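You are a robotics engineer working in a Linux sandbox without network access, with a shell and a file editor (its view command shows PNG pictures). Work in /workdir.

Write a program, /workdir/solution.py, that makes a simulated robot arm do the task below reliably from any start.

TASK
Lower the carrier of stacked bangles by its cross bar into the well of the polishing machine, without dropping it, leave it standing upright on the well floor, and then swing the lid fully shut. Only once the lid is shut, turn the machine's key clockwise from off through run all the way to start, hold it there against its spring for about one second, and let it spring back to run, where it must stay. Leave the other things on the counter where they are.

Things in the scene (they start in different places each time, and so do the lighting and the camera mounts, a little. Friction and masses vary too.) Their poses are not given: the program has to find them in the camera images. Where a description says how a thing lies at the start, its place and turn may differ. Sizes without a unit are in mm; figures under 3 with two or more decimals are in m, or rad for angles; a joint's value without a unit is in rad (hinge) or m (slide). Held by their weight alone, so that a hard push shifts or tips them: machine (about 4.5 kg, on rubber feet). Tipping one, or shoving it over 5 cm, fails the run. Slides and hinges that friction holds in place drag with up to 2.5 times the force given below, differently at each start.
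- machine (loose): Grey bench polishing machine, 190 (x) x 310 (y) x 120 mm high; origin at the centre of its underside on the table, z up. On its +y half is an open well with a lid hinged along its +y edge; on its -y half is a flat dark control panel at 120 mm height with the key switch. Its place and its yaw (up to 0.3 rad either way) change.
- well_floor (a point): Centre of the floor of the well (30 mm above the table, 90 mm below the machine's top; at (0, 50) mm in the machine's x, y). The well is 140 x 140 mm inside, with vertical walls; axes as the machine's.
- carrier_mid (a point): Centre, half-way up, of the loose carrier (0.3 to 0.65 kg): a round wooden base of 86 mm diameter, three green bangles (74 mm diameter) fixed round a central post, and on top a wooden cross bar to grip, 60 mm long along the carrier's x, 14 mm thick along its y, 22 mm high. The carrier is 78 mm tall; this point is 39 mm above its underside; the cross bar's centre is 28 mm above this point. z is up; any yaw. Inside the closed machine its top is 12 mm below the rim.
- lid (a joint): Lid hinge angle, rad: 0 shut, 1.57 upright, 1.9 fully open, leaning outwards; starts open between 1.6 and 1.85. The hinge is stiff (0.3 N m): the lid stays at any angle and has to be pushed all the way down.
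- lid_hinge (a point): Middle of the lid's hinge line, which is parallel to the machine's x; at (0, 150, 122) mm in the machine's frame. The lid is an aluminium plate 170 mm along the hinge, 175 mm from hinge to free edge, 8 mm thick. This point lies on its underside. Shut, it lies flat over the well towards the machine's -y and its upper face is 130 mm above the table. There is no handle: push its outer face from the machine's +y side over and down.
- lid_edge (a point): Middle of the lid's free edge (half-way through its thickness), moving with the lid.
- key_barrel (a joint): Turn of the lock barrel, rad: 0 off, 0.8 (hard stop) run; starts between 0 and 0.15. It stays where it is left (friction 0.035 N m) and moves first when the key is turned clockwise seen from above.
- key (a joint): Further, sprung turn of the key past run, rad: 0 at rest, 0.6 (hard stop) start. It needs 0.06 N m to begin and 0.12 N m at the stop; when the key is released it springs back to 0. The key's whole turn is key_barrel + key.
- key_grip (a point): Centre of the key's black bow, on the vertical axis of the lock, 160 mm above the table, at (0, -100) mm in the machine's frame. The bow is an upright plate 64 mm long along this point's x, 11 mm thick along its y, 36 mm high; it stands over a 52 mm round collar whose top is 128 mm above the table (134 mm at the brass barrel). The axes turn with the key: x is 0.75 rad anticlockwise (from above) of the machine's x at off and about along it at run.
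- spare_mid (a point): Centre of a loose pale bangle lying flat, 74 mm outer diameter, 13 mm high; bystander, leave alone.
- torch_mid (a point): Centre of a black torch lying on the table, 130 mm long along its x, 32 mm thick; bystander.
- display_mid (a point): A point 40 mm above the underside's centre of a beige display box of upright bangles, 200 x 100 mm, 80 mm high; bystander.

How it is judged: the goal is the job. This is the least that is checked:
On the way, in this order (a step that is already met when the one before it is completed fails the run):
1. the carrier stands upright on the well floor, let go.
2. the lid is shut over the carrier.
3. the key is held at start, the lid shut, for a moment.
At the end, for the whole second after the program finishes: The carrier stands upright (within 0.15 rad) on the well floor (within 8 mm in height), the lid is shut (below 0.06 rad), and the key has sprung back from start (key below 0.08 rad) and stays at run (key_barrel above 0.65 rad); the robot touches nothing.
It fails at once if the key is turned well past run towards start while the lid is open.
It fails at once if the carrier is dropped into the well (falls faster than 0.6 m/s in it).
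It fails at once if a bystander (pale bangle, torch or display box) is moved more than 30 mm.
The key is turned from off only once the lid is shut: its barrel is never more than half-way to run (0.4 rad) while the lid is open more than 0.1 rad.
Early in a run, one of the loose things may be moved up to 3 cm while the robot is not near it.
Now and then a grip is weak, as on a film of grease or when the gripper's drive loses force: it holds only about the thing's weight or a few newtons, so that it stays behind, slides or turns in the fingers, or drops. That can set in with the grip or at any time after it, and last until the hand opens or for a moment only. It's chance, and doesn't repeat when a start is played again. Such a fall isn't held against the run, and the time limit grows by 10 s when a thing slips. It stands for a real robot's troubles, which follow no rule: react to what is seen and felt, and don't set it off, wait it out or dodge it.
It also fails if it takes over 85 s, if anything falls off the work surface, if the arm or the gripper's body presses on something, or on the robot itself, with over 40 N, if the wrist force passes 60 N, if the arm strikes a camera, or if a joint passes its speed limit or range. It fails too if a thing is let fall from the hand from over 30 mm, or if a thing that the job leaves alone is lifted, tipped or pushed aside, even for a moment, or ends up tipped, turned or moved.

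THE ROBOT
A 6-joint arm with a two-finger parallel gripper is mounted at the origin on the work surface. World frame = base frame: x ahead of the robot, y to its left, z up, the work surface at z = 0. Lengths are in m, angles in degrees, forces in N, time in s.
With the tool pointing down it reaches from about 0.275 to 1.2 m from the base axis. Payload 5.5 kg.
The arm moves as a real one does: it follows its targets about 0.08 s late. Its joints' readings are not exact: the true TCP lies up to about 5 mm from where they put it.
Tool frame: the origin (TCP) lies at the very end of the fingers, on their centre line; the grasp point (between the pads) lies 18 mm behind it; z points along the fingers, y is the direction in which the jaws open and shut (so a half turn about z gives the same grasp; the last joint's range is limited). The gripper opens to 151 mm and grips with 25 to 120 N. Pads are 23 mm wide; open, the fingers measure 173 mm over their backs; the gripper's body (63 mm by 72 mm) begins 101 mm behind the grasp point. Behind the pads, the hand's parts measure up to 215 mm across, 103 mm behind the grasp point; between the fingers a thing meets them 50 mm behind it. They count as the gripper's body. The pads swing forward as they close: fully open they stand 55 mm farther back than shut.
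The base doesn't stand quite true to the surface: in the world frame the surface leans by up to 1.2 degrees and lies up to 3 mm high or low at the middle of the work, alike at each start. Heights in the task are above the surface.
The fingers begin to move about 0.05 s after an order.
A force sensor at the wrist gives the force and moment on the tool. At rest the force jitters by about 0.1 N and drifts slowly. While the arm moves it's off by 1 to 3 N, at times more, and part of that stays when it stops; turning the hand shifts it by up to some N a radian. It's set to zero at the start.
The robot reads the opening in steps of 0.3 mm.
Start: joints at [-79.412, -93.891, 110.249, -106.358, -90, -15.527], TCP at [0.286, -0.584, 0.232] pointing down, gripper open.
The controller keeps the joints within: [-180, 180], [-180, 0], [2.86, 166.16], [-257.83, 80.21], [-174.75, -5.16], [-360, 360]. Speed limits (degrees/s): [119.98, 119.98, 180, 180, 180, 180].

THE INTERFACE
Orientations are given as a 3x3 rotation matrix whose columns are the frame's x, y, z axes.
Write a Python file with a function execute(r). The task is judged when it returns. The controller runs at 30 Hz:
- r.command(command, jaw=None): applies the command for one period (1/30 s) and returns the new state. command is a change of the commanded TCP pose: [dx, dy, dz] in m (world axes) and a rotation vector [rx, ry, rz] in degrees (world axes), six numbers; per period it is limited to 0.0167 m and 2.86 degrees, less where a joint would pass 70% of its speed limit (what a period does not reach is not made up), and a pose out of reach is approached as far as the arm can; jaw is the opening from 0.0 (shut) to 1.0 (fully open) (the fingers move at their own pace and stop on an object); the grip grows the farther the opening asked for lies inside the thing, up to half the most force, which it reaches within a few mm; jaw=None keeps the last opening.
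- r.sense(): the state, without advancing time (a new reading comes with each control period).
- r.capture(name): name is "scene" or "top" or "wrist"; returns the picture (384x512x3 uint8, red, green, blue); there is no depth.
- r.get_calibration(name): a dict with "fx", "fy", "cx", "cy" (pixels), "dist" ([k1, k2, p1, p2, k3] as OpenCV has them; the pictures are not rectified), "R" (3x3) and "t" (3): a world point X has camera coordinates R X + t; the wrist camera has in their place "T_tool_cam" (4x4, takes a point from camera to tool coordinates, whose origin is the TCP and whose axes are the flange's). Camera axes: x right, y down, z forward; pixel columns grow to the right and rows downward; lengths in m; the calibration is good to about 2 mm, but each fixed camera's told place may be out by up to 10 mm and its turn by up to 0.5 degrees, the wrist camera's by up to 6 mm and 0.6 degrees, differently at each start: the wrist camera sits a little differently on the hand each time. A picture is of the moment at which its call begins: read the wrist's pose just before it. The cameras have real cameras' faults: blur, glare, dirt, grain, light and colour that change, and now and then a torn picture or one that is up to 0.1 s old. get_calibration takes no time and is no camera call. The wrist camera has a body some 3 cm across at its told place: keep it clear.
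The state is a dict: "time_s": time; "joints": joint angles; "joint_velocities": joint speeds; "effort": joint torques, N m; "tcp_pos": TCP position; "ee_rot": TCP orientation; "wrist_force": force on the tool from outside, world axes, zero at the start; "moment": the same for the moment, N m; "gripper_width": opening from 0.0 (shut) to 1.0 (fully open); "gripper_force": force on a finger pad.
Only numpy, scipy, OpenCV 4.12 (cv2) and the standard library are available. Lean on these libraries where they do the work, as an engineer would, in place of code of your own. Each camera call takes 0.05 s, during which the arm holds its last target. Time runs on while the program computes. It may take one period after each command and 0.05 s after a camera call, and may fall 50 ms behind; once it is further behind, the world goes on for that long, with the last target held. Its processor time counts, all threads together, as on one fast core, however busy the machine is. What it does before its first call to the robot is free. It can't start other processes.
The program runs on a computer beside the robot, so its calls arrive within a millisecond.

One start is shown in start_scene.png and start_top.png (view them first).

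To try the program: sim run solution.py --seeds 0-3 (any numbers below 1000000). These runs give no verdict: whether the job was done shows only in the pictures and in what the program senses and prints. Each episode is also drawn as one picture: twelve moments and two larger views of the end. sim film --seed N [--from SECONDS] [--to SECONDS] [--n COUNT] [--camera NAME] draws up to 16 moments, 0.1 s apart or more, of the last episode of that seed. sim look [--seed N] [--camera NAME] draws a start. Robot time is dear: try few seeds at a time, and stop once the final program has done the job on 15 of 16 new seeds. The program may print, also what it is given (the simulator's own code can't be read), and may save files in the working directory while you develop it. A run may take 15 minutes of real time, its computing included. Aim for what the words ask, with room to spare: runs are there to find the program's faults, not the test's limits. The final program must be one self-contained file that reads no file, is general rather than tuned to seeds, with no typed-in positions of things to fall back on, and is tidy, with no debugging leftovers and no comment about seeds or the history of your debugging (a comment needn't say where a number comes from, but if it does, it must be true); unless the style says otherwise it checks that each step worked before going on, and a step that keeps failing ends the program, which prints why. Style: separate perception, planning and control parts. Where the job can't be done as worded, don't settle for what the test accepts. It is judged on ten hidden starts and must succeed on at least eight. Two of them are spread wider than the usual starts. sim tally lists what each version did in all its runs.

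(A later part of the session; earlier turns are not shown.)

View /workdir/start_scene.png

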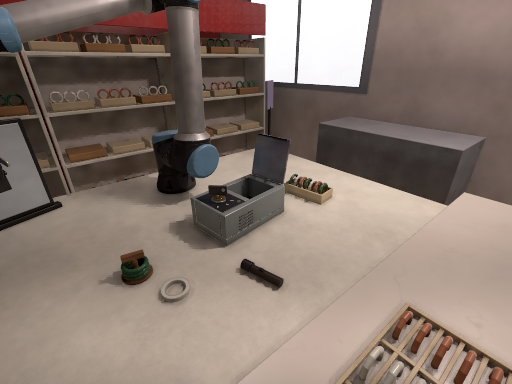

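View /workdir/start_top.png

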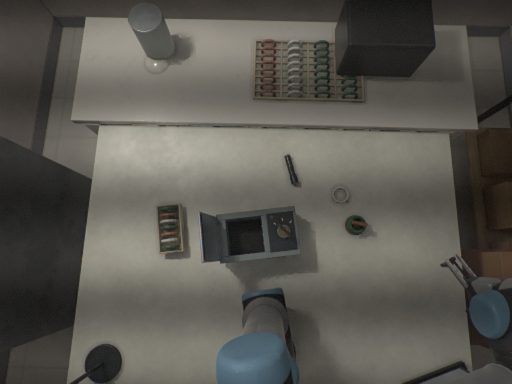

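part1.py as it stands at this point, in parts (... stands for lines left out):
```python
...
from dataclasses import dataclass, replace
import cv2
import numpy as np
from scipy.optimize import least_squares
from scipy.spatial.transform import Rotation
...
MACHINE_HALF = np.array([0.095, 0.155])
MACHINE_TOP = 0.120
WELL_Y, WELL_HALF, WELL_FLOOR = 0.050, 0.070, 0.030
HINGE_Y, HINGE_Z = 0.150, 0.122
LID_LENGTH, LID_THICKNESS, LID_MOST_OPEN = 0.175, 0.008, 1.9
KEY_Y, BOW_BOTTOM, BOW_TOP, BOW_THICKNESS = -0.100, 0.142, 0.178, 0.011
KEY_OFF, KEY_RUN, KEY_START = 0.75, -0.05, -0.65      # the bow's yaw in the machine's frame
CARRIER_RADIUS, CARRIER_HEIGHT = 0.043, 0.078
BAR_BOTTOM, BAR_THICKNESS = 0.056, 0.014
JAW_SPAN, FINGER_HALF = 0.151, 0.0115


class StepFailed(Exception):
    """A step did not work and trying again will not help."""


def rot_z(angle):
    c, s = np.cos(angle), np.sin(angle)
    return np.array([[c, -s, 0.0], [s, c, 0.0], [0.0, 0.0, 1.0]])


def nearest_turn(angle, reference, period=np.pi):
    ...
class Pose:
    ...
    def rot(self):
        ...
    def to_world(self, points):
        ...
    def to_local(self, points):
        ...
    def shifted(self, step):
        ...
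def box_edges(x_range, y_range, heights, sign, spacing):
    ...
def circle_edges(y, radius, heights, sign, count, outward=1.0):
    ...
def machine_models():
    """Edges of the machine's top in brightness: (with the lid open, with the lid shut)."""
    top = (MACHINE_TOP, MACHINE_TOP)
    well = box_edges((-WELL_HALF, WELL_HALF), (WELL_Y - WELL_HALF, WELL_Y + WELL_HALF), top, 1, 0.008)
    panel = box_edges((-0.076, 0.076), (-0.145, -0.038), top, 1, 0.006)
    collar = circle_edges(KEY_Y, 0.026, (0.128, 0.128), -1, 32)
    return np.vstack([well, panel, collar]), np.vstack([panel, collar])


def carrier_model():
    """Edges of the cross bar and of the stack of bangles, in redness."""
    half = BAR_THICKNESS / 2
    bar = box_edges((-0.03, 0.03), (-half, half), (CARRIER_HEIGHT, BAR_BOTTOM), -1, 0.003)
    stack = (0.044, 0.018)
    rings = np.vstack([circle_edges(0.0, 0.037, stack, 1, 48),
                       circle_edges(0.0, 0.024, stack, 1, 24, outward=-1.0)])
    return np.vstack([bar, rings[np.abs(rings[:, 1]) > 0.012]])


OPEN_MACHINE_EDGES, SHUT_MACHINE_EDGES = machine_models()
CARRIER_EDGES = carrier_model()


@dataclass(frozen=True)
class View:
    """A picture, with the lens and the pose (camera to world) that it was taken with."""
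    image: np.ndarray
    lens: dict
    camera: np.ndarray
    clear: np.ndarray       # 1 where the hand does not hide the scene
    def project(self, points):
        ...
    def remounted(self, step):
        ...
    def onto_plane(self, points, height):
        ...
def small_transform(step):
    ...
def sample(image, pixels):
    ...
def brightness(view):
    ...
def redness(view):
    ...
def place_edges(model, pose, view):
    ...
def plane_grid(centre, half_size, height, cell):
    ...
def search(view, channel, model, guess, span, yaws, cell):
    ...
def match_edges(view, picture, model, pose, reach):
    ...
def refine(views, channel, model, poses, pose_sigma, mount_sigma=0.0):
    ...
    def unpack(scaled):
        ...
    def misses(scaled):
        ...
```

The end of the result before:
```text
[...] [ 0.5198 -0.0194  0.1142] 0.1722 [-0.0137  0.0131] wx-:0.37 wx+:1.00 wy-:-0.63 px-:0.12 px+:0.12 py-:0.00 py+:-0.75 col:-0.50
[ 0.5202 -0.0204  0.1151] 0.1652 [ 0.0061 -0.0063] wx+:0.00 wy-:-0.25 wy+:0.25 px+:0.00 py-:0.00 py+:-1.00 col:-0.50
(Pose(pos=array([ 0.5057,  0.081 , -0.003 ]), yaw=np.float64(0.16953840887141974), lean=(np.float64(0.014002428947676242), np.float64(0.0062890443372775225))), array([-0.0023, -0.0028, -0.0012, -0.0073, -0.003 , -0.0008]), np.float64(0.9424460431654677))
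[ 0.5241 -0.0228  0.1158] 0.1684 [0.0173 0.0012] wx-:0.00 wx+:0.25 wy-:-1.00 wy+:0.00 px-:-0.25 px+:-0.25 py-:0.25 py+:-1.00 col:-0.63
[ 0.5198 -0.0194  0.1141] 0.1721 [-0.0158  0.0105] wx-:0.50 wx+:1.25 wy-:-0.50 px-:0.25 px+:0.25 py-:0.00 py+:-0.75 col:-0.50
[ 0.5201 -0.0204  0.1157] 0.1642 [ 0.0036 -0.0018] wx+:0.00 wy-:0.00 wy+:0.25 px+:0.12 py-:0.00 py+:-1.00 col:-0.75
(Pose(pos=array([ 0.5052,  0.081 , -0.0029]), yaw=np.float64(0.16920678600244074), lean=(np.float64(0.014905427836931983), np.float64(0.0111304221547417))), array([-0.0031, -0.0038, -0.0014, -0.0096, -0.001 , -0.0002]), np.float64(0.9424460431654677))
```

```bash
cd /workdir; python3 - <<'E'
s=open('part1.py').read()
s=s.replace("(-0.145, -0.038)","(-0.145, -0.0388)").replace("circle_edges(KEY_Y, 0.026,","circle_edges(KEY_Y, 0.0257,")
s=s.replace("stack = (0.044, 0.018)","stack = (0.044, 0.022)")
s=s.replace("CARRIER_EDGES = carrier_model()\n","""CARRIER_EDGES = carrier_model()
BOW_EDGES = box_edges((-0.02, 0.02), (-BOW_THICKNESS / 2, BOW_THICKNESS / 2), (BOW_TOP, BOW_BOTTOM), 1, 0.002)
BOW_EDGES = BOW_EDGES[BOW_EDGES[:, 3] != 0]
""")
open('part1.py','w').write(s)
E
cat > part2.py <<'E'


def spot_carrier(view):
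    """Places on the counter that look like a dark green disc of the carrier's size, best first."""
    cell = 0.003
    grid = plane_grid(COUNTER_CENTRE, COUNTER_HALF, CARRIER_HEIGHT / 2, cell)
    colour = np.log(cv2.GaussianBlur(sample(view.image, view.project(grid)), (0, 0), 1) + 8)
    colour -= np.median(colour[::4, ::4], axis=(0, 1))
    green = np.clip(colour[..., 1] - colour[..., ::2].max(axis=2), 0, 0.2)
    light = colour.mean(axis=2)
    radius = np.hypot(*np.mgrid[-25:26, -25:26]) * cell

    def ring_mean(image, inner, outer):
        kernel = ((radius >= inner) & (radius < outer)).astype(np.float32)
        return cv2.filter2D(image, -1, kernel / kernel.sum())

    score = ((ring_mean(green, 0.015, 0.037) - 2 * ring_mean(green, 0.052, 0.075))
             * np.clip(ring_mean(light, 0.052, 0.075) - ring_mean(light, 0, 0.04), 0, 0.6))
    places = []
    for _ in range(3):
        col, row = cv2.minMaxLoc(score)[3]
        places.append(np.r_[grid[row, col, :2], 0.0])
        cv2.circle(score, (col, row), 25, -1, -1)
    return places


def spot_machine(view):
    """The machine's rough pose anywhere on the counter, or None."""
    pose, score = search(view, brightness, OPEN_MACHINE_EDGES, Pose(np.r_[COUNTER_CENTRE, 0.0]),
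                         COUNTER_HALF - MACHINE_HALF, np.arange(-0.6, 0.61, 0.05), 0.003)
    return pose if score > 0.45 else None


def fit_machine(views, model, guess):
    """The machine's pose near a guess and the change of the camera's mount, or None.

    The mount is fitted too if there are several views, which must differ in the hand's yaw.
    """
    yaws = guess.yaw + np.arange(-0.15, 0.151, 0.03)
    poses = [search(view, brightness, model, guess, 0.05, yaws, 0.002)[0] for view in views]
    if len(views) > 1:
        sigmas = [0.03, 0.03, 0.008, 0.1, 0.01, 0.01], [0.003] * 3 + [0.004] * 3
    else:
        sigmas = [0.03, 0.03, 0.0, 0.1, 0.0, 0.0], 0.0
    pose, mount, support = refine(views, brightness, model, poses, *sigmas)
    print('  fit_machine', pose.pos.round(4), round(pose.yaw, 4), np.round(pose.lean, 3), mount.round(4), round(support, 2))  #DEBUG
    return (pose, mount) if support > 0.55 else None


def support_height(machine, place):
    """Height in the machine's frame of what lies under a place: well floor, machine top or counter."""
    x, y, _ = machine.to_local(place)
    if max(abs(x), abs(y - WELL_Y)) < WELL_HALF:
        return WELL_FLOOR
    return MACHINE_TOP if np.all(np.abs([x, y]) < MACHINE_HALF) else 0.0


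def fit_carrier(view, machine, near, span):
    """The pose of the carrier if it stands upright within span of a place, or None."""
    corners = [near + span * np.array([x, y, 0]) for x in (-1, -0.5, 0, 0.5, 1) for y in (-1, -0.5, 0, 0.5, 1)]
    best, best_support = None, 0.6
    for level in {support_height(machine, corner) for corner in corners}:
        pose = Pose(machine.to_world([*machine.to_local(near)[:2], level]))
        yaws = np.arange(0, np.pi, 0.13)
        for reach, cell in ((span, 0.0025), (0.01, 0.0015)):
            pose, score = search(view, redness, CARRIER_EDGES, pose, reach, yaws, cell)
        pose, _, support = refine([view], redness, CARRIER_EDGES, [pose], [0.01, 0.01, 0.004, 0.2, 0.0, 0.0])
        print('  fit_carrier', level, pose.pos.round(4), round(pose.yaw, 3), round(score, 2), round(support, 2))  #DEBUG
        if support > best_support and score > 0.4 and support_height(machine, pose.pos) == level:
            best, best_support = pose, support
    return best


def read_key(view, machine):
    """The bow's yaw in the machine's frame, or None."""
    lock = Pose(machine.to_world([0.0, KEY_Y, 0.0]), lean=machine.lean)
    yaws = machine.yaw + np.arange(KEY_START - 0.2, KEY_OFF + 0.2, 0.02)
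    pose, score = search(view, brightness, BOW_EDGES, lock, 0.003, yaws, 0.0008)
    print('  key', round(pose.yaw - machine.yaw, 3), round(score, 2), (pose.pos - lock.pos).round(4))  #DEBUG
    return pose.yaw - machine.yaw if score > 0.35 else None


class Cameras:
    """Takes views, and keeps the wrist camera's mount as last calibrated."""

    def __init__(self, robot):
        self.robot = robot
        self.wrist_lens = robot.get_calibration("wrist")
        self.mount = np.array(self.wrist_lens["T_tool_cam"])

    def picture(self, name):
        """The median of three pictures, which removes a torn or stale one and some grain."""
        a, b, c = (self.robot.capture(name) for _ in range(3))
        return np.maximum(np.minimum(a, b), np.minimum(np.maximum(a, b), c)).astype(np.float32)

    def fixed(self, name):
        lens = self.robot.get_calibration(name)
        world_to_camera = np.eye(4)
        world_to_camera[:3, :3], world_to_camera[:3, 3] = lens["R"], lens["t"]
        image = self.picture(name)
        return View(image, lens, np.linalg.inv(world_to_camera), self.clear_area(image, []))

    def wrist(self, loaded=False):
        state = self.robot.sense()
        tool = np.eye(4)
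        tool[:3, :3], tool[:3, 3] = state["ee_rot"], state["tcp_pos"]
        if state["gripper_width"] > 0.95:
            hidden = [(0, 160, 215), (405, 512, 215), (0, 512, 275)]
        else:
            hidden = [(215, 365, 180), (135, 450, 200)] + [(205, 360, 105)] * loaded
        image = self.picture("wrist")
        return View(image, self.wrist_lens, tool @ self.mount, self.clear_area(image, hidden))

    @staticmethod
    def clear_area(image, hidden):
        """All of the picture but its border and the hidden (left, right, top) strips."""
        clear = np.zeros(image.shape[:2], np.float32)
        clear[2:-2, 2:-2] = 1
        for left, right, top in hidden:
            clear[top:, left:right] = 0
        return clear

    def recalibrate(self, change):
        self.mount = self.mount @ small_transform(change)


# ====================================================================== planning

ABOVE_LID = 0.325       # fingertip height that clears the open lid
ABOVE_KEY = 0.205       # fingertip height that clears everything else
GRIP_HEIGHT = 0.058     # fingertips above the carrier's underside while it is held
PUSH_RADIUS = 0.140     # from the hinge to where the fingertips push the lid
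SIDE_ON = -np.pi / 2    # hand yaw in the machine's frame with the camera and jaws clear of the lid


def hand_at(frame, point, yaw):
    """A hand pose from a point and a yaw in a thing's frame."""
    return np.r_[frame.to_world(point), frame.yaw + yaw]


def at_height(hand, height):
    return np.r_[hand[:2], height, hand[3]]


def viewpoint(mount, target, height, yaw, slant=0.13):
    """The hand pose that puts the camera almost above a target, with the target clear of the fingers."""
    ahead, right, below = mount[:3, 3]
    drop = height - below - target[2]
    return np.r_[target[:2] - (rot_z(yaw) @ [ahead - slant * drop, -right, 0.0])[:2], height, yaw]


def route(start, goal, height):
    """Up to at least the given height, across and down."""
    height = max(height, min(start[2], goal[2]))
    return [at_height(start, max(height, start[2])), at_height(goal, max(height, goal[2])), goal]


def lid_push_pose(machine, angle, gap=0.0):
    """The hand pose at which the shut fingertips meet the lid's outer face at a lid angle."""
    along, outward = np.array([-np.cos(angle), np.sin(angle)]), np.array([np.sin(angle), np.cos(angle)])
    y, z = [HINGE_Y, HINGE_Z] + PUSH_RADIUS * along + (LID_THICKNESS + gap) * outward
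    return hand_at(machine, [0.0, y + FINGER_HALF, z], SIDE_ON)


def lid_path(machine):
    """Down behind the open lid, then over the hinge until the lid is nearly shut."""
    upright = lid_push_pose(machine, np.pi / 2)
    behind_y = HINGE_Y - LID_LENGTH * np.cos(LID_MOST_OPEN) + LID_THICKNESS + FINGER_HALF + 0.015
    behind = at_height(hand_at(machine, [0.0, behind_y, upright[2]], SIDE_ON), upright[2])
    return behind, [lid_push_pose(machine, angle) for angle in np.linspace(np.pi / 2, 0.12, 16)]


def trajectory(start, waypoints, speed, turn_rate=1.2, blend=7):
    """One hand pose for each control period, along the waypoints with softened corners."""
    poses = np.array([start, *waypoints])
    legs = np.diff(poses, axis=0)
    durations = np.maximum(np.linalg.norm(legs[:, :3], axis=1) / speed, np.abs(legs[:, 3]) / turn_rate)
    times = np.r_[0.0, np.cumsum(durations + 1e-6)]
    ticks = np.arange(1 - blend, np.ceil(times[-1] / PERIOD) + blend + 1) * PERIOD
    window = np.hanning(blend + 2)[1:-1]
    return np.column_stack([np.convolve(np.interp(ticks, times, column), window / window.sum(), "valid")
                            for column in poses.T])[1:]


# ======================================================================= control

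class Arm:
    """Moves the downward-pointing hand and watches the wrist force."""

    def __init__(self, robot):
        self.robot = robot
        self.state = robot.sense()
        self.target = self.sensed_pose(0.0)

    def sensed_pose(self, near_yaw):
        rot = self.state["ee_rot"]
        return np.r_[self.state["tcp_pos"], nearest_turn(np.arctan2(rot[1, 0], rot[0, 0]), near_yaw, 2 * np.pi)]

    @property
    def pose(self):
        return self.sensed_pose(self.target[3])

    @property
    def opening(self):
        return self.state["gripper_width"] * JAW_SPAN

    @property
    def wrench(self):
        """The force, and the moment about the vertical."""
        return np.r_[self.state["wrist_force"], self.state["moment"][2]]

    def step(self, change=(0.0, 0.0, 0.0, 0.0), opening=None):
        """One control period."""
        jaw = None if opening is None else opening / JAW_SPAN
        self.state = self.robot.command([*change[:3], 0.0, 0.0, np.degrees(change[3])], jaw)
        self.target = self.target + change

    def rest(self, periods=6):
        """Stand still; returns the mean wrench over the second half of that time."""
        readings = []
        for _ in range(periods):
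            self.step()
            readings.append(self.wrench)
        return np.mean(readings[periods // 2:], axis=0)

    def set_jaws(self, opening):
        """Open or shut the jaws and wait until they have stopped."""
        history = []
        while len(history) < 5 or (np.ptp(history[-3:]) > 0.0004 and len(history) < 50):
            self.step(opening=opening)
            history.append(self.opening)

    def follow(self, waypoints, speed=0.35, opening=None, abort=None, force_limit=20.0):
        """Follow waypoints; returns False if abort() ended the move early."""
        start_force = self.wrench[:3]
        for pose in trajectory(self.target, waypoints, speed):
            self.step(pose - self.target, opening)
            if np.linalg.norm(self.wrench[:3] - start_force) > force_limit:
                self.back_off(start_force)
                raise Blocked("the hand met something in its way")
            if abort and abort():
                return False
        return True

    def back_off(self, free_force):
        """Give way to the force on the hand until it is gone."""
        for _ in range(30):
            force = self.wrench[:3] - free_force
            if np.linalg.norm(force) < 5.0:
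                break
            self.step(np.r_[0.002 * force / np.linalg.norm(force), 0.0])

    def go(self, waypoints, **options):
        """Follow waypoints in free space and come to rest, making up for what the arm fell short."""
        self.follow(waypoints, **options)
        self.rest(5)
        shortfall = np.abs(self.pose - self.target)
        if shortfall[:3].max() > 0.002 or shortfall[3] > 0.02:
            self.rest(5)
            print('  shortfall', shortfall)  #DEBUG
            self.target = self.pose
            self.follow(waypoints[-1:], speed=0.1)
            self.rest(5)

    def touch_down(self, lowest, speed, force, free=None, abort=None):
        """Go down until the hand is pushed up with the given force; returns the height, or None."""
        free = self.rest()[2] if free is None else free
        while self.target[2] > lowest and not (abort and abort()):
            push = self.wrench[2] - free
            if push > force:
                return self.pose[2]
            self.step([0.0, 0.0, -speed * PERIOD * np.clip(1 - push / force, 0.3, 1), 0.0])
        return None

    def yield_step(self, free, turn=0.0, opening=None):
        """One period of turning while giving way sideways; returns the resisting moment."""
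        force = (self.wrench - free)[:2]
        excess = force - np.clip(force, -1.5, 1.5)
        self.step([*np.clip(excess * 2e-5, -0.0006, 0.0006), 0.0, turn], opening)
        return (self.wrench - free)[3]


# ======================================================================= the job

class Job:
    """The steps of the job, each with its check."""

    def __init__(self, robot):
        self.arm = Arm(robot)
        self.cameras = Cameras(robot)
        self.machine = None

    def run(self):
        places = spot_carrier(self.cameras.fixed("top"))
        self.repeat("finding the machine", self.survey_machine)
        self.carrier_hint = places[0]
        self.repeat("loading the carrier", self.load_carrier, tries=4)
        self.repeat("shutting the lid", self.shut_lid)
        self.repeat("turning the key", self.turn_key)

    def repeat(self, name, step, tries=3):
        for _ in range(tries):
            try:
                step()
                print(f"{name}: done at {self.arm.state['time_s']:.1f} s")
                return
            except Retry as trouble:
                print(f"{name}: {trouble} at {self.arm.state['time_s']:.1f} s")
                reason = trouble
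        raise StepFailed(f"{name} failed {tries} times, at last because {reason}")

    def travel(self, goal, opening=None):
        """Go to a pose high enough to clear the key and, if the way passes near it, the open lid."""
        height = ABOVE_KEY
        if self.machine is not None and not self.lid_is_shut:
            ends = self.machine.to_local([self.arm.target[:3], goal[:3]])
            if ends[:, 1].max() > WELL_Y + 0.01:
                height = ABOVE_LID
        self.arm.go(route(self.arm.target, goal, height), opening=opening)

    def look(self, target, height, yaw, opening=None, slant=0.13):
        self.travel(viewpoint(self.cameras.mount, target, height, yaw, slant), opening)
        return self.cameras.wrist()

    lid_is_shut = False

    def measure_machine(self, model, point, height, yaws, opening, slant):
        """Fit the machine and the camera's mount to views of a point from two sides; returns the last view."""
        target = self.machine.to_world(point)
        views = [self.look(target, height, self.machine.yaw + yaw, opening, slant) for yaw in yaws]
        fit = fit_machine(views, model, self.machine)
        if fit is None:
            raise Retry("the wrist camera did not recognise the machine")
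        self.machine, mount_change = fit
        self.cameras.recalibrate(mount_change)
        return views[-1].remounted(mount_change)

    def survey_machine(self):
        self.machine = spot_machine(self.cameras.fixed("top"))
        if self.machine is None:
            raise Retry("the top camera does not show the machine")
        self.measure_machine(OPEN_MACHINE_EDGES, [0.0, -0.04, MACHINE_TOP], 0.28, (SIDE_ON, 0.0), JAW_SPAN, 0.22)

    def find_carrier(self):
        near = self.carrier_hint
        height = ABOVE_LID if self.machine.to_local(near)[1] > -0.1 else 0.24
        view = self.look(near + [0, 0, 0.05], height, self.machine.yaw + SIDE_ON / 2, JAW_SPAN, 0.2)
        carrier = fit_carrier(view, self.machine, near, 0.07)
        if carrier is None:
            raise Retry("the carrier was not seen standing upright")
        return carrier

    def load_carrier(self):
        carrier = self.find_carrier()
        self.carrier_hint = carrier.pos
        if support_height(self.machine, carrier.pos) == WELL_FLOOR:
            return
        self.pick_up(carrier)
        self.lower_into_well()
        well = self.machine.to_world([0.0, WELL_Y, WELL_FLOOR])
        view = self.look(well + [0, 0, 0.05], ABOVE_LID, self.machine.yaw + SIDE_ON, 0.0)
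        carrier = fit_carrier(view, self.machine, well, 0.03)
        if carrier is None or support_height(self.machine, carrier.pos) != WELL_FLOOR:
            raise Retry("the carrier was not seen upright in the well")

    def dropped(self):
        return self.arm.opening < BAR_THICKNESS / 2

    def pick_up(self, carrier):
        arm = self.arm
        yaw = nearest_turn(carrier.yaw, self.machine.yaw + SIDE_ON)
        view = self.look(carrier.pos + [0, 0, 0.05], carrier.pos[2] + ABOVE_KEY + 0.01, yaw, 0.0)
        carrier = fit_carrier(view, self.machine, carrier.pos, 0.04)
        if carrier is None:
            raise Retry("the carrier was not seen from close by")
        bar_top = np.r_[carrier.pos + [0, 0, CARRIER_HEIGHT], nearest_turn(carrier.yaw, yaw)]
        self.travel(at_height(bar_top, bar_top[2] + 0.016))
        touched = arm.touch_down(bar_top[2] - 0.016, 0.02, 2.0)
        print('  touched', touched, bar_top)  #DEBUG
        if touched is None:
            raise Retry("the cross bar was not where it was seen")
        grip = at_height(bar_top, touched - CARRIER_HEIGHT + GRIP_HEIGHT)
        arm.follow([at_height(grip, touched + 0.004)], speed=0.1)
        arm.set_jaws(0.031)
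        arm.follow([grip], speed=0.04, force_limit=10.0)
        empty = arm.rest()[2]
        arm.set_jaws(0.0)
        print('  grip', arm.opening, arm.state['gripper_force'], arm.wrench)  #DEBUG
        arm.follow([at_height(grip, grip[2] + 0.012)], speed=0.06)
        self.weight = empty - arm.rest()[2]
        print('  weight', self.weight, arm.opening, arm.state['gripper_force'])  #DEBUG
        if self.dropped() or self.weight < 1.5:
            arm.set_jaws(0.031)
            raise Retry("the carrier stayed behind")

    def lower_into_well(self):
        arm = self.arm
        hover = hand_at(self.machine, [0.0, WELL_Y, BOW_TOP + 0.028 + GRIP_HEIGHT], SIDE_ON)
        self.carry(route(arm.target, hover, hover[2]), 0.35)
        arm.rest(4)
        fit = fit_machine([self.cameras.wrist(loaded=True)], OPEN_MACHINE_EDGES, self.machine)
        if fit is not None:
            self.machine = fit[0]
        floor = hand_at(self.machine, [0.0, WELL_Y, WELL_FLOOR + GRIP_HEIGHT], SIDE_ON)
        self.carry([at_height(floor, hover[2]), at_height(floor, floor[2] + 0.025)], 0.2)
        touched = arm.touch_down(floor[2] - 0.015, 0.025, self.weight + 1.0, abort=self.dropped)
        print('  floor', touched, floor, arm.opening)  #DEBUG
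        self.carrier_hint = floor[:3] - [0, 0, GRIP_HEIGHT]
        arm.set_jaws(0.031)
        arm.follow([at_height(floor, floor[2] + 0.05)], speed=0.2)

    def carry(self, waypoints, speed):
        if not self.arm.follow(waypoints, speed, abort=self.dropped):
            self.carrier_hint = np.r_[self.arm.pose[:2], 0.0]
            raise Retry("the carrier slipped out of the fingers")

    def shut_lid(self):
        arm = self.arm
        behind, arc = lid_path(self.machine)
        self.travel(behind, 0.0)
        free = arm.rest(2)[2]
        arm.follow(arc, speed=0.12)
        shut = lid_push_pose(self.machine, 0.0)[2]
        touched = arm.touch_down(shut - 0.012, 0.02, 11.0, free)
        print('  lid', touched, shut)  #DEBUG
        arm.follow([at_height(arm.target, shut + 0.03)], speed=0.2, force_limit=40.0)
        if touched is None or touched > shut + 0.008:
            raise Retry("the lid did not come down on the rim")
        self.lid_is_shut = True

    def turn_key(self):
        arm = self.arm
        lock = [0.0, KEY_Y, MACHINE_TOP]
        view = self.measure_machine(SHUT_MACHINE_EDGES, lock, 0.23, (SIDE_ON, KEY_OFF), 0.035, 0.1)
        bow = read_key(view, self.machine)
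        if bow is None:
            raise Retry("the key was not seen")
        self.travel(hand_at(self.machine, [0.0, KEY_Y, BOW_TOP + 0.012], bow))
        arm.follow([hand_at(self.machine, [0.0, KEY_Y, BOW_BOTTOM + 0.006], bow)], speed=0.06, force_limit=10.0)
        free = arm.rest()
        p0 = arm.target  #DEBUG
        for opening in np.r_[np.linspace(0.022, 0.006, 20), np.zeros(6)]:
            arm.yield_step(free, opening=opening)
        print('  keygrip', arm.opening, arm.state['gripper_force'], (arm.target - p0).round(4))  #DEBUG
        stop = self.machine.yaw + KEY_START
        reached = False
        while arm.target[3] > stop - 0.12 and not reached:
            rate = np.clip(2.5 * (arm.target[3] - stop), 0.15, 0.7)
            reached = arm.yield_step(free, -rate * PERIOD) > 0.3 and arm.target[3] < stop + 0.08
        print('  keystop', reached, arm.target[3] - stop, (arm.target - p0).round(4))  #DEBUG
        held = [arm.yield_step(free) for _ in range(30)]
        print('  held', np.round(held[::3], 2), arm.opening)  #DEBUG
        for opening in np.linspace(0.008, 0.045, 22):
            arm.yield_step(free, opening=opening)
        arm.rest(4)
        arm.follow([at_height(arm.target, ABOVE_KEY)], speed=0.2)
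        view = self.look(self.machine.to_world(lock), 0.23, self.machine.yaw + KEY_RUN, slant=0.1)
        bow = read_key(view, self.machine)
        if not reached or min(held) < 0.1:
            raise Retry("the key was not held at its stop")
        if bow is None or abs(bow - KEY_RUN) > 0.1:
            raise Retry("the key does not stand at run")


def execute(r):
    try:
        Job(r).run()
    except StepFailed as failure:
        print(f"stopped: {failure}")
E
python3 - <<'E'
s=open('part1.py').read()
s=s.replace('''JAW_SPAN, FINGER_HALF = 0.151, 0.0115
''','''JAW_SPAN, FINGER_HALF = 0.151, 0.0115
COUNTER_CENTRE, COUNTER_HALF = np.array([0.56, 0.0]), np.array([0.36, 0.60])    # the area searched
PERIOD = 1 / 30
''').replace('''def rot_z(''','''class Retry(Exception):
    """A step did not work this time."""


class Blocked(Retry):
    """A move met an unexpected force."""


def rot_z(''',1)
open('dev.py','w').write(s+open('part2.py').read())
E
cat > shim.py <<'E'

import pickle
class Rec:
    def __init__(s,r): s.r=r;s.log=[];s.ims=[]
    def command(s,c,j=None):
        st=s.r.command(c,j);s.log.append((st,j));return st
    def sense(s): return s.r.sense()
    def get_calibration(s,n): return s.r.get_calibration(n)
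    def capture(s,n): return s.r.capture(n)
_ex=execute
def execute(r):
    R=Rec(r);ow=Cameras.wrist;of=Cameras.fixed
    def keep(f,tag):
        def g(self,*a,**k):
            v=f(self,*a,**k);R.ims.append((tag,r.sense()['time_s'],v.image.astype('u1'),v.lens,v.camera,v.clear.astype('u1')));return v
        return g
    Cameras.wrist=keep(ow,'w');Cameras.fixed=keep(of,'f')
    k=int(abs(r.get_calibration('top')['t'][0])*1e6);print('REC',k)
    try: _ex(R)
    finally:
        Cameras.wrist=ow;Cameras.fixed=of
        pickle.dump((R.log,R.ims),open(f'data/r_{k}.pkl','wb'))
E
cat > go.sh <<'E'
cat dev.py shim.py > trial.py
sim run trial.py --seeds $1 > last.txt; cat last.txt | grep -v drawn
python3 - <<'P'
import re,os
t=open('last.txt').read()
for m in re.finditer(r'seed (\d+): .*?REC (\d+)',t,re.S):
    if os.path.exists(f'data/r_{m[2]}.pkl'): os.replace(f'data/r_{m[2]}.pkl',f'data/run{m[1]}.pkl')
P
grep drawn last.txt | tail -4
E
bash go.sh 8
```

```text
seed 8: ran (37.38 s, 0.72 s of it while the program computed)
  peaks (forces smoothed over 0.04 s; joint_speed as a share of its limit): {'wrist_N': 21.31, 'joint_speed': 0.45}
  printed:
    REC 96876
      fit_machine [ 0.5252  0.0515 -0.0041] 0.1716 [0.005 0.   ] [ 0.0033  0.005   0.0004  0.0223 -0.0072 -0.0017] 0.98
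    finding the machine: done at 4.7 s
      fit_carrier 0.0 [ 0.4507 -0.2655 -0.0098] 2.478 0.84 0.89
      fit_carrier 0.0 [ 0.4503 -0.2652 -0.0102] 2.472 0.84 0.9
      touched 0.07514337929973179 [ 0.45027778 -0.26517837  0.06775393 -0.66949189]
      grip 0.00985505305039788 62.4142925949991 [ 0.61825893  0.56831141  7.76509375 -0.0106924 ]
      weight 4.379935987478437 0.00985505305039788 61.33228386938601
      fit_machine [ 0.5258  0.0507 -0.0041] 0.1707 [0.005 0.   ] [0. 0. 0. 0. 0. 0.] 0.99
      floor 0.08298625984903414 [ 0.51732341  0.09954361  0.08416661 -1.40010601] 0.00985505305039788
      fit_carrier 0.03 [0.5182 0.0948 0.0226] 1.74 0.87 0.97
    loading the carrier: done at 17.7 s
      lid 0.12443064262627626 0.1260372680817544
    shutting the lid: done at 23.5 s
      fit_machine [ 0.5248  0.05   -0.0059] 0.1721 [-0.014  0.002] [-0.0005 -0.0015 -0.0007 -0.0036  0.0019  0.0007] 0.96
      key 0.69 0.99 [0.0032 0.0024 0.    ]
      keygrip 0.008298992042440318 59.63183218234917 [-0.0001  0.      0.      0.    ]
      keystop True -0.024310331043492395 [-3.0000e-04  3.0000e-04  0.0000e+00 -1.3643e+00]
      held [0.41 0.49 0.5  0.5  0.5  0.5  0.5  0.5  0.49 0.49] 0.008298992042440318
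      key -0.01 0.98 [0.0032 0.     0.    ]
    turning the key: done at 35.8 s
1 run
seed 8 drawn, picture: /workdir/pics/film_20_8.png
```

View /workdir/pics/film_20_8.png

```bash
cd /workdir; python3 -c "import matplotlib" ; cat > plot.py <<'E'
import pickle,sys,numpy as np,cv2
log,ims=pickle.load(open(f'data/run{sys.argv[1]}.pkl','rb'))
a,b=(float(sys.argv[2]),float(sys.argv[3])) if len(sys.argv)>2 else (0,999)
log=[l for l in log if a<=l[0]['time_s']<=b]
t=np.array([s['time_s'] for s,_ in log]);g=lambda k:np.array([s[k] for s,_ in log])
rows=[('z mm',g('tcp_pos')[:,2:]*1e3),('F',g('wrist_force')),('M',g('moment')),('width',g('gripper_width')[:,None]*151),('gf',g('gripper_force')[:,None])]
W,H=1530,150;out=[]
for n,v in rows:
    im=np.full((H,W,3),255,'u1');lo,hi=v.min(),v.max()+1e-6
    X=lambda t_:(t_-t[0])/(t[-1]-t[0])*(W-1)
    for s in range(int(t[0])+1,int(t[-1])+1):
        cv2.line(im,(int(X(s)),0),(int(X(s)),H),(225,)*3);cv2.putText(im,str(s),(int(X(s)),H-2),0,.35,(90,)*3)
    y0=int(H-8-(0-lo)/(hi-lo)*(H-16));cv2.line(im,(0,y0),(W,y0),(200,)*3)
    for k in range(v.shape[1]): cv2.polylines(im,[np.c_[X(t),H-8-(v[:,k]-lo)/(hi-lo)*(H-16)].astype('i4')],False,[(0,0,255),(0,160,0),(255,0,0)][k])
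    cv2.putText(im,f'{n} {lo:.2f}..{hi:.2f}',(3,14),0,.5,(0,0,0));out.append(im)
w=[cv2.putText(cv2.resize(i[2][...,::-1],(382,287)),f'{i[1]:.1f}',(5,20),0,.6,(0,255,255),2) for i in ims if i[0]=='w' and a<=i[1]<=b]
while len(w)%4: w.append(w[0]*0)
out+=[np.pad(np.hstack(w[i:i+4]),((0,0),(0,2),(0,0))) for i in range(0,len(w),4)]
cv2.imwrite('m.png',np.vstack(out))
E
python3 plot.py 8
```

View /workdir/m.png

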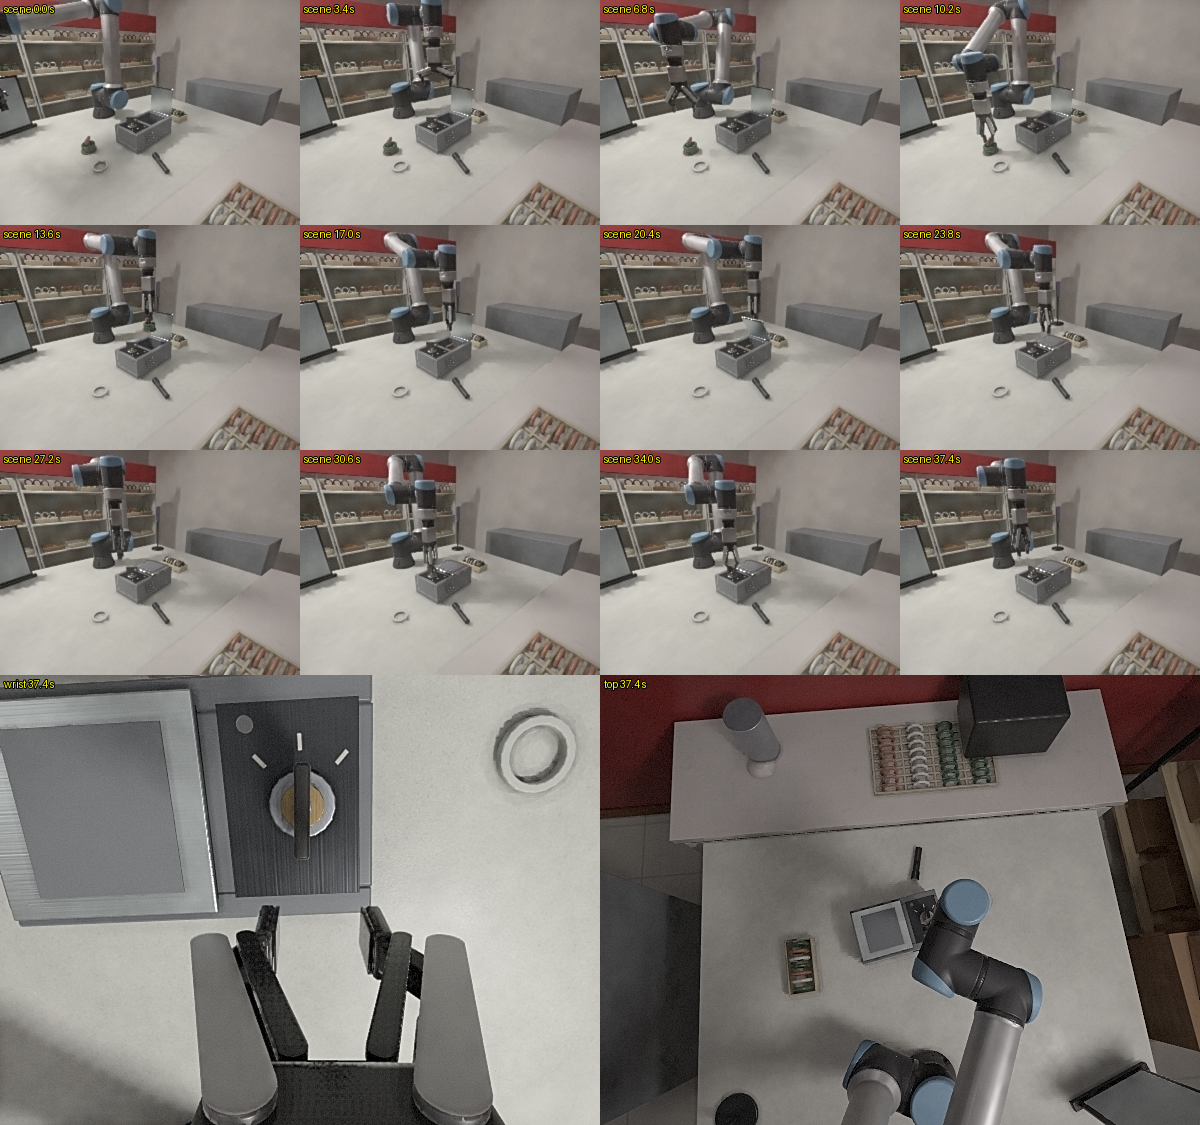

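```text
Traceback (most recent call last):
  File "<string>", line 1, in <module>
    import matplotlib
ModuleNotFoundError: No module named 'matplotlib'
```

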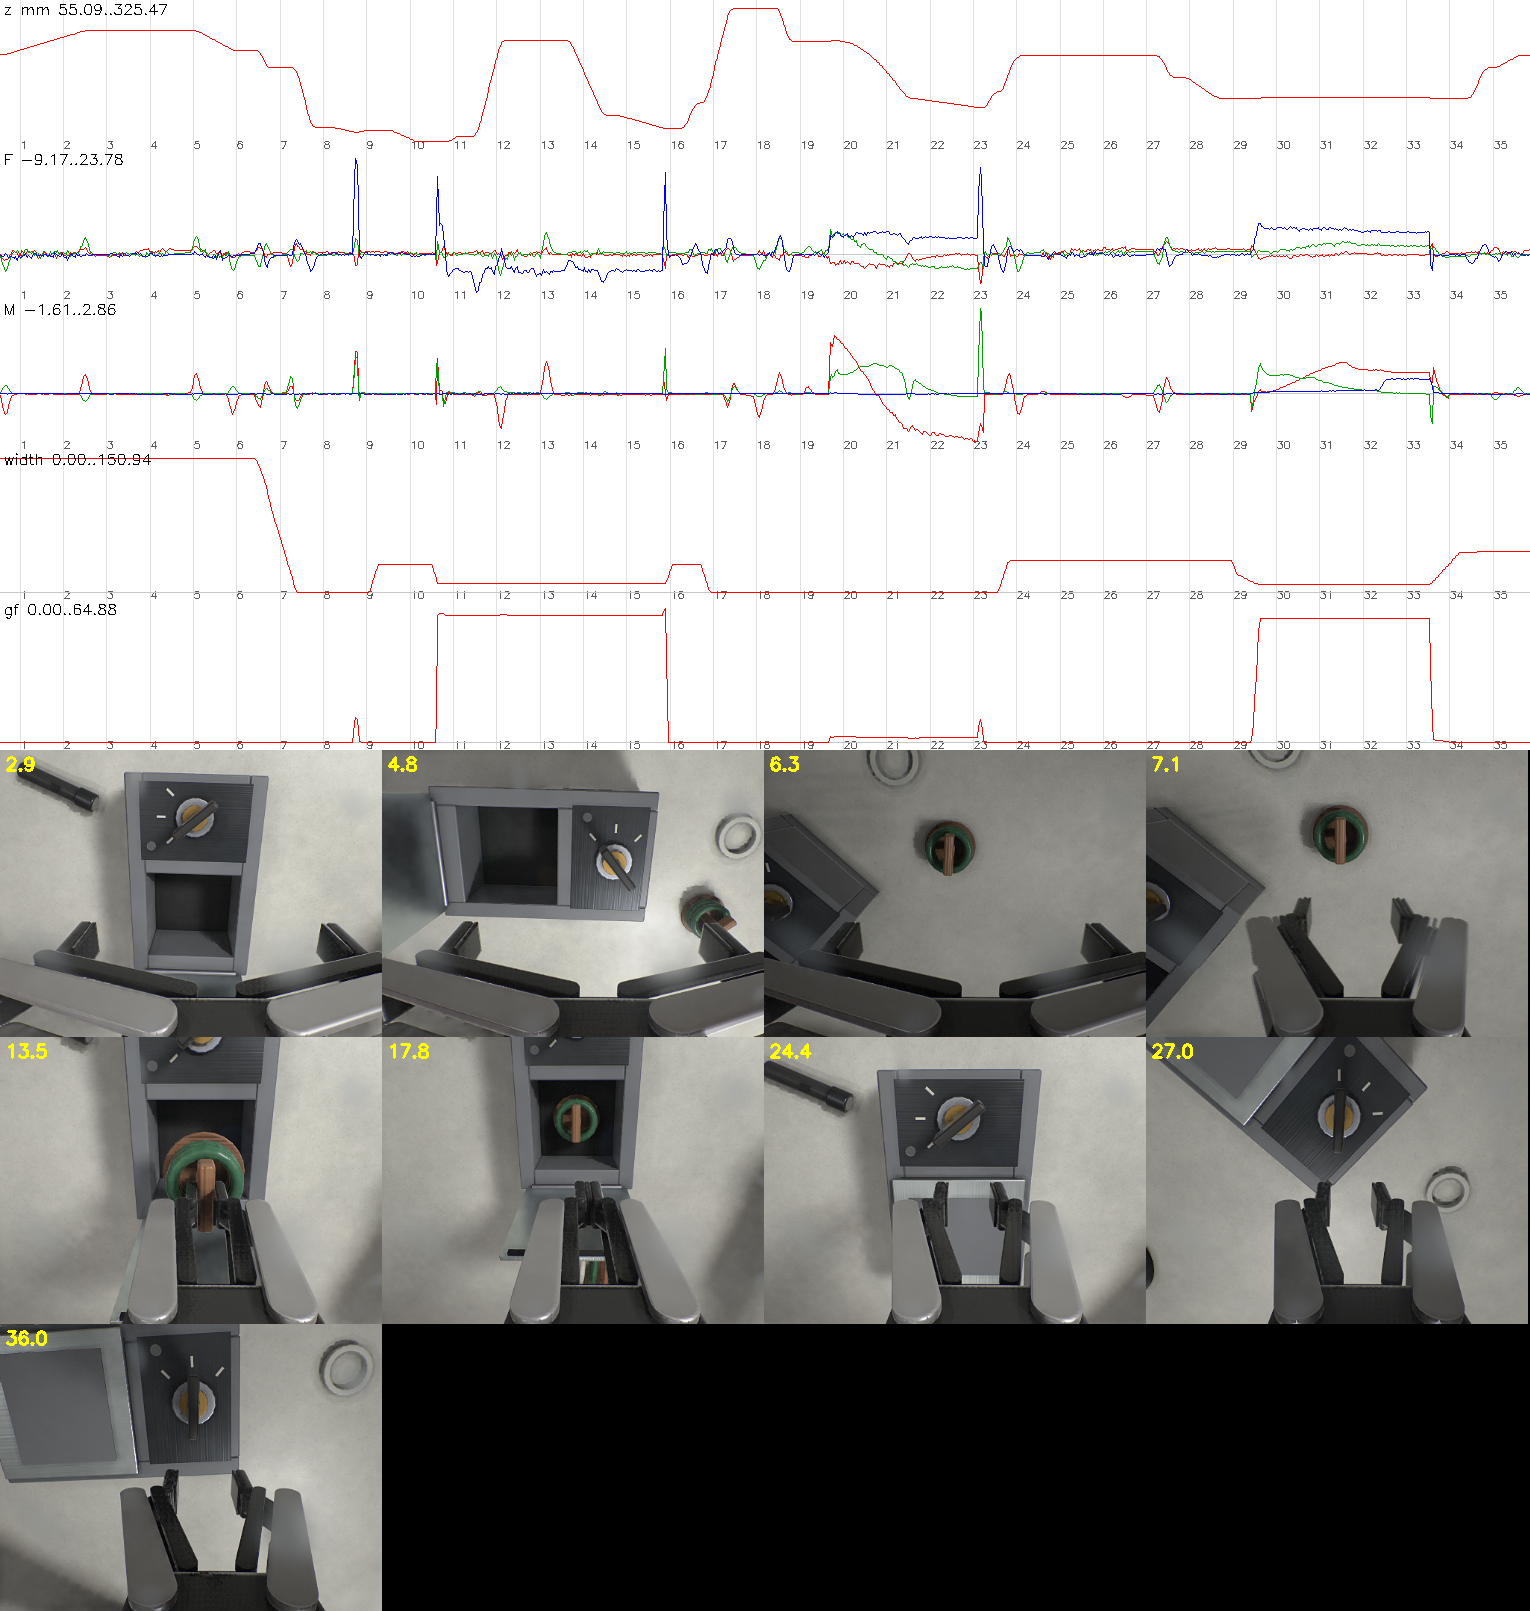

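```bash
cd /workdir; python3 - <<'E'
s=open('dev.py').read()
def R(a,b):
    global s
    assert a in s,a
    s=s.replace(a,b)
R("self.arm.opening < BAR_THICKNESS / 2","self.arm.opening < 0.005")
R("bar_top[2] - 0.016, 0.02, 2.0","bar_top[2] - 0.016, 0.014, 2.5")
R("floor[2] - 0.015, 0.025,","floor[2] - 0.015, 0.018,")
R("shut - 0.012, 0.02,","shut - 0.012, 0.015,")
R("(135, 450, 200)]","(0, 512, 200)]")
R("0.15, 0.7)","0.22, 0.7)")
R("for _ in range(30)]\n        print('  held'","for _ in range(27)]\n        print('  held'")
R("yaws, 0.0008)\n","yaws, 0.0008)\n    pose = refine([view], brightness, BOW_EDGES, [pose], [0.002, 0.002, 0.0, 0.1, 0.0, 0.0])[0]\n")
open('dev.py','w').write(s)
E
time bash go.sh 9-14
```

```text
seed 9: ran (38.18 s, 0.86 s of it while the program computed)
  peaks (forces smoothed over 0.04 s; joint_speed as a share of its limit): {'wrist_N': 19.01, 'joint_speed': 0.44}
  printed:
    REC 85496
      fit_machine [ 0.5061  0.0805 -0.0036] 0.1674 [0.009 0.003] [-0.0006  0.0016  0.      0.0041 -0.0063 -0.0012] 0.97
    finding the machine: done at 4.7 s
      fit_carrier 0.0 [ 0.4505 -0.1354 -0.0106] 2.014 0.76 0.79
      fit_carrier 0.12 [ 0.4522 -0.1356 -0.0027] 2.039 0.29 0.66
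      fit_carrier 0.0 [ 0.4518 -0.1352 -0.0093] 2.018 0.85 0.93
      touched 0.07417662127754972 [ 0.45175525 -0.13521818  0.06867823 -1.12350268]
      grip 0.00985505305039788 61.87405144453351 [-1.43995610e+00  2.42165422e+00  1.06334286e+01 -1.40546575e-03]
      weight 6.578651795688379 0.00985505305039788 61.46579738404171
      fit_machine [ 0.5067  0.0796 -0.0036] 0.1713 [0.009 0.003] [0. 0. 0. 0. 0. 0.] 1.0
      floor 0.08291416604649088 [ 0.4984734   0.1280758   0.08493662 -1.39948869] 0.00985505305039788
      fit_carrier 0.03 [0.499  0.1259 0.0201] 1.733 0.82 0.97
    loading the carrier: done at 18.4 s
      lid 0.12419423803444658 0.12665241481555845
    shutting the lid: done at 24.6 s
      fit_machine [ 0.5055  0.0769 -0.007 ] 0.1736 [-0.027 -0.001] [-0.0024 -0.0004 -0.0006 -0.0017  0.0075  0.0015] 0.96
      key 0.595 0.95 [0.003  0.0017 0.    ]
      keygrip 0.008298992042440318 59.6839714050293 [-0. -0.  0.  0.]
      keystop True -0.03925547939886764 [-1.000e-04  2.000e-04  0.000e+00 -1.284e+00]
      held [0.48 0.61 0.62 0.63 0.62 0.62 0.61 0.62 0.62] 0.008298992042440318
      key -0.067 0.93 [ 0.0032 -0.0004  0.    ]
    turning the key: done at 36.6 s
seed 10: ran (24.24 s, 0.78 s of it while the program computed)
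  peaks (forces smoothed over 0.04 s; joint_speed as a share of its limit): {'wrist_N': 31.24, 'joint_speed': 0.39}
  printed:
    REC 29410
      fit_machine [ 0.4489 -0.0136 -0.0077] -0.2035 [ 0.003 -0.007] [ 0.0161 -0.0011 -0.0013  0.0215  0.0003 -0.0003] 0.97
    finding the machine: done at 4.4 s
      fit_carrier 0.0 [ 0.6408 -0.3042 -0.0151] 2.114 0.86 0.97
      fit_carrier 0.0 [ 0.6405 -0.303  -0.0145] 2.124 0.84 0.93
      touched 0.07529120925694513 [ 0.640495   -0.30300098  0.06349292 -1.01770749]
    loading the carrier: the hand met something in its way at 9.5 s
      fit_carrier 0.0 [ 0.6422 -0.3047 -0.0147] 2.131 0.86 0.96
      fit_carrier 0.0 [ 0.6417 -0.304  -0.0147] 2.116 0.85 0.96
      touched 0.07527082169219458 [ 0.6417127  -0.30400937  0.06329255 -1.02543778]
    loading the carrier: the hand met something in its way at 14.0 s
      fit_carrier 0.0 [ 0.6433 -0.3057 -0.0145] 2.117 0.86 0.98
      fit_carrier 0.0 [ 0.6427 -0.3048 -0.0144] 2.112 0.85 0.95
      touched 0.07524558848040383 [ 0.64270779 -0.30482836  0.06355338 -1.02949395]
    loading the carrier: the hand met something in its way at 18.5 s
      fit_carrier 0.0 [ 0.6445 -0.3067 -0.0146] 2.126 0.86 0.95
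      fit_carrier 0.0 [ 0.644  -0.3059 -0.0146] 2.115 0.85 0.97
      touched 0.07524949350096762 [ 0.6439718  -0.30588768  0.06344515 -1.02676363]
    loading the carrier: the hand met something in its way at 22.9 s
    stopped: loading the carrier failed 4 times, at last because the hand met something in its way
seed 11: ran (49.06 s, 0.94 s of it while the program computed)
  peaks (forces smoothed over 0.04 s; joint_speed as a share of its limit): {'wrist_N': 17.81, 'joint_speed': 0.41}
  printed:
    REC 34492
      fit_machine [ 0.5812  0.0566 -0.0074] -0.2823 [ 0.001 -0.006] [ 0.0024  0.0006 -0.0006  0.0195 -0.0164 -0.0019] 0.98
    finding the machine: done at 4.7 s
      fit_carrier 0.0 [ 0.5018 -0.189  -0.0129] 3.052 0.82 0.86
      fit_carrier 0.12 [ 0.5031 -0.2095  0.0878] 2.391 0.28 0.37
      fit_carrier 0.0 [ 0.501  -0.1886 -0.013 ] 3.053 0.84 0.9
      touched 0.0746570912107543 [ 0.50104752 -0.18861187  0.06497063 -3.22979623]
      grip 0.00985505305039788 62.47374454018761 [-3.22646210e-01  1.20609827e+00  8.02977324e+00 -7.28536290e-03]
      weight -1.2465921359984358 0.009336366047745358 50.867068240768276
    loading the carrier: the carrier stayed behind at 13.4 s
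      fit_carrier 0.0 [ 0.502  -0.1894 -0.0109] 3.048 0.81 0.89
      fit_carrier 0.0 [ 0.5011 -0.1892 -0.0125] 3.058 0.84 0.88
      touched 0.07453099346793123 [ 0.50109128 -0.18915882  0.06553891 -3.22566699]
      grip 0.00985505305039788 62.44775262137409 [-0.91436864  1.85182174  8.13942573 -0.0131873 ]
      weight 4.673962319633328 0.00985505305039788 61.363342622935306
      fit_machine [ 0.5814  0.0559 -0.0074] -0.2811 [ 0.001 -0.006] [0. 0. 0. 0. 0. 0.] 0.98
      floor 0.08294855010316461 [ 0.59467589  0.103891    0.08071514 -1.85189538] 0.00985505305039788
      fit_carrier 0.03 [0.595  0.1018 0.0187] 1.281 0.87 0.95
    loading the carrier: done at 29.6 s
      lid 0.12438214631975267 0.122646114058444
    shutting the lid: done at 35.5 s
      fit_machine [ 0.5797  0.0554 -0.0097] -0.2827 [-0.016  0.005] [-0.002  -0.001  -0.0006 -0.0021  0.0059  0.0013] 0.97
      key 0.667 0.99 [0.0033 0.0005 0.    ]
      keygrip 0.008558335543766579 59.39394950866699 [-0.0002  0.      0.      0.    ]
      keystop True -0.03127470789061704 [-2.000e-04  5.000e-04  0.000e+00 -1.348e+00]
      held [0.45 0.58 0.59 0.59 0.59 0.6  0.58 0.58 0.59] 0.008558335543766579
      key -0.048 0.99 [-0.0017 -0.0002  0.    ]
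    turning the key: done at 47.5 s
seed 12: ran (40.19 s, 0.81 s of it while the program computed)
  peaks (forces smoothed over 0.04 s; joint_speed as a share of its limit): {'wrist_N': 16.27, 'joint_speed': 0.42}
  printed:
    REC 101519
      fit_machine [ 0.5602  0.0418 -0.0022] -0.1928 [-0.001  0.007] [-0.0001 -0.0003 -0.0004 -0.0004  0.0038  0.001 ] 0.99
    finding the machine: done at 4.7 s
      fit_carrier 0.0 [ 0.5943 -0.1826 -0.0067] 3.068 0.84 0.88
      fit_carrier 0.12 [ 0.5957 -0.2084  0.0983] 2.355 0.3 0.35
      fit_carrier 0.0 [ 0.5939 -0.1832 -0.0065] 3.069 0.84 0.91
      touched 0.07446322273998386 [ 0.59393574 -0.18319526  0.07154283 -3.21418293]
      grip 0.00985505305039788 62.6859384078125 [-0.18761147  1.27136447  7.6196678  -0.01780892]
      weight 5.9933133396119835 0.00985505305039788 61.412065650802106
      fit_machine [ 0.5607  0.0405 -0.0022] -0.196 [-0.001  0.007] [0. 0. 0. 0. 0. 0.] 1.0
      floor 0.08314167779187921 [ 0.5710765   0.08957384  0.0857361  -1.76675665] 0.00985505305039788
      fit_carrier 0.03 [0.5713 0.0894 0.0247] 1.379 0.85 0.94
    loading the carrier: done at 20.4 s
      lid 0.1245283724691319 0.12779127526774864
    shutting the lid: done at 26.7 s
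      fit_machine [ 0.5598  0.0429 -0.003 ] -0.1924 [-0.001  0.009] [ 0.0006  0.0012  0.0003  0.0016 -0.0006 -0.0002] 0.95
      key 0.614 0.96 [0.0031 0.0017 0.    ]
      keygrip 0.008039648541114058 59.76998448371887 [-0.0004  0.0002  0.      0.    ]
      keystop True -0.0332853232085929 [-5.0000e-04  8.0000e-04  0.0000e+00 -1.2971e+00]
      held [0.51 0.62 0.64 0.64 0.64 0.64 0.64 0.64 0.64] 0.008039648541114058
      key -0.044 0.97 [ 0.0032 -0.0008  0.    ]
    turning the key: done at 38.6 s
seed 13: ran (26.45 s, 0.72 s of it while the program computed)
  peaks (forces smoothed over 0.04 s; joint_speed as a share of its limit): {'wrist_N': 40.85, 'joint_speed': 0.39}
  printed:
    REC 70938
      fit_machine [ 0.5108  0.0009 -0.0016] -0.143 [0.003 0.004] [-0.0192 -0.002  -0.0009 -0.004  -0.0073 -0.0008] 0.97
    finding the machine: done at 4.5 s
      fit_carrier 0.0 [ 0.6682 -0.188  -0.0085] 2.066 0.85 0.92
      fit_carrier 0.0 [ 0.6698 -0.1903 -0.009 ] 2.067 0.85 0.95
      touched 0.07331674481946043 [ 0.66980302 -0.19027916  0.06897748 -1.07441901]
    loading the carrier: the hand met something in its way at 9.9 s
      fit_carrier 0.0 [ 0.6689 -0.1887 -0.009 ] 2.058 0.84 0.89
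      fit_carrier 0.0 [ 0.6709 -0.1911 -0.0086] 2.062 0.86 0.98
      touched 0.0730181080747159 [ 0.67090424 -0.19108265  0.06940288 -1.08000131]
    loading the carrier: the hand met something in its way at 15.0 s
      fit_carrier 0.0 [ 0.6698 -0.1892 -0.0086] 2.061 0.84 0.9
      fit_carrier 0.0 [ 0.6717 -0.1915 -0.0082] 2.068 0.86 0.97
      touched 0.07309051577853629 [ 0.67174254 -0.19154403  0.06979163 -1.07314893]
    loading the carrier: the hand met something in its way at 20.1 s
      fit_carrier 0.0 [ 0.6707 -0.1898 -0.009 ] 2.057 0.85 0.88
      fit_carrier 0.0 [ 0.6726 -0.1923 -0.0083] 2.066 0.86 0.96
      touched 0.07301425093482158 [ 0.67262489 -0.19225712  0.06966883 -1.07580651]
    loading the carrier: the hand met something in its way at 25.1 s
    stopped: loading the carrier failed 4 times, at last because the hand met something in its way
seed 14: ran (35.58 s, 0.62 s of it while the program computed)
  peaks (forces smoothed over 0.04 s; joint_speed as a share of its limit): {'wrist_N': 31.2, 'joint_speed': 0.4}
  printed:
    REC 39176
      fit_machine [ 0.6273  0.1152 -0.0054] 0.2177 [-0.005  0.004] [ 0.0085 -0.0052 -0.0019  0.002   0.0043  0.0006] 0.98
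    finding the machine: done at 4.9 s
      fit_carrier 0.0 [ 0.5326 -0.378  -0.0095] 0.799 0.8 0.87
      fit_carrier 0.0 [ 0.5274 -0.362  -0.009 ] 0.818 0.84 0.88
      touched 0.07600181112630575 [ 0.52737545 -0.36204736  0.06901339 -2.3238695 ]
    loading the carrier: the hand met something in its way at 12.1 s
      fit_carrier 0.0 [ 0.5337 -0.3786 -0.0073] 0.811 0.8 0.85
      fit_carrier 0.0 [ 0.5281 -0.363  -0.0092] 0.806 0.83 0.86
      touched 0.07611554079428158 [ 0.5281051  -0.36299759  0.06876033 -2.33540508]
    loading the carrier: the hand met something in its way at 19.5 s
      fit_carrier 0.0 [ 0.5343 -0.3794 -0.0079] 0.811 0.8 0.85
      fit_carrier 0.0 [ 0.5287 -0.364  -0.0088] 0.818 0.83 0.85
      touched 0.07604290659480534 [ 0.52874633 -0.36396409  0.06916144 -2.32326128]
    loading the carrier: the hand met something in its way at 27.0 s
      fit_carrier 0.0 [ 0.535  -0.3802 -0.008 ] 0.814 0.8 0.87
      fit_carrier 0.0 [ 0.5295 -0.3648 -0.0092] 0.811 0.84 0.91
      touched 0.0760869667412404 [ 0.52947949 -0.36479322  0.06877974 -2.3302063 ]
    loading the carrier: the hand met something in its way at 34.3 s
    stopped: loading the carrier failed 4 times, at last because the hand met something in its way
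6 run
seed 11 drawn, picture: /workdir/pics/film_26_11.png
seed 12 drawn, picture: /workdir/pics/film_26_12.png
seed 13 drawn, picture: /workdir/pics/film_26_13.png
seed 14 drawn, picture: /workdir/pics/film_26_14.png

real	1m7.931s
user	0m0.047s
sys	0m0.013s
```

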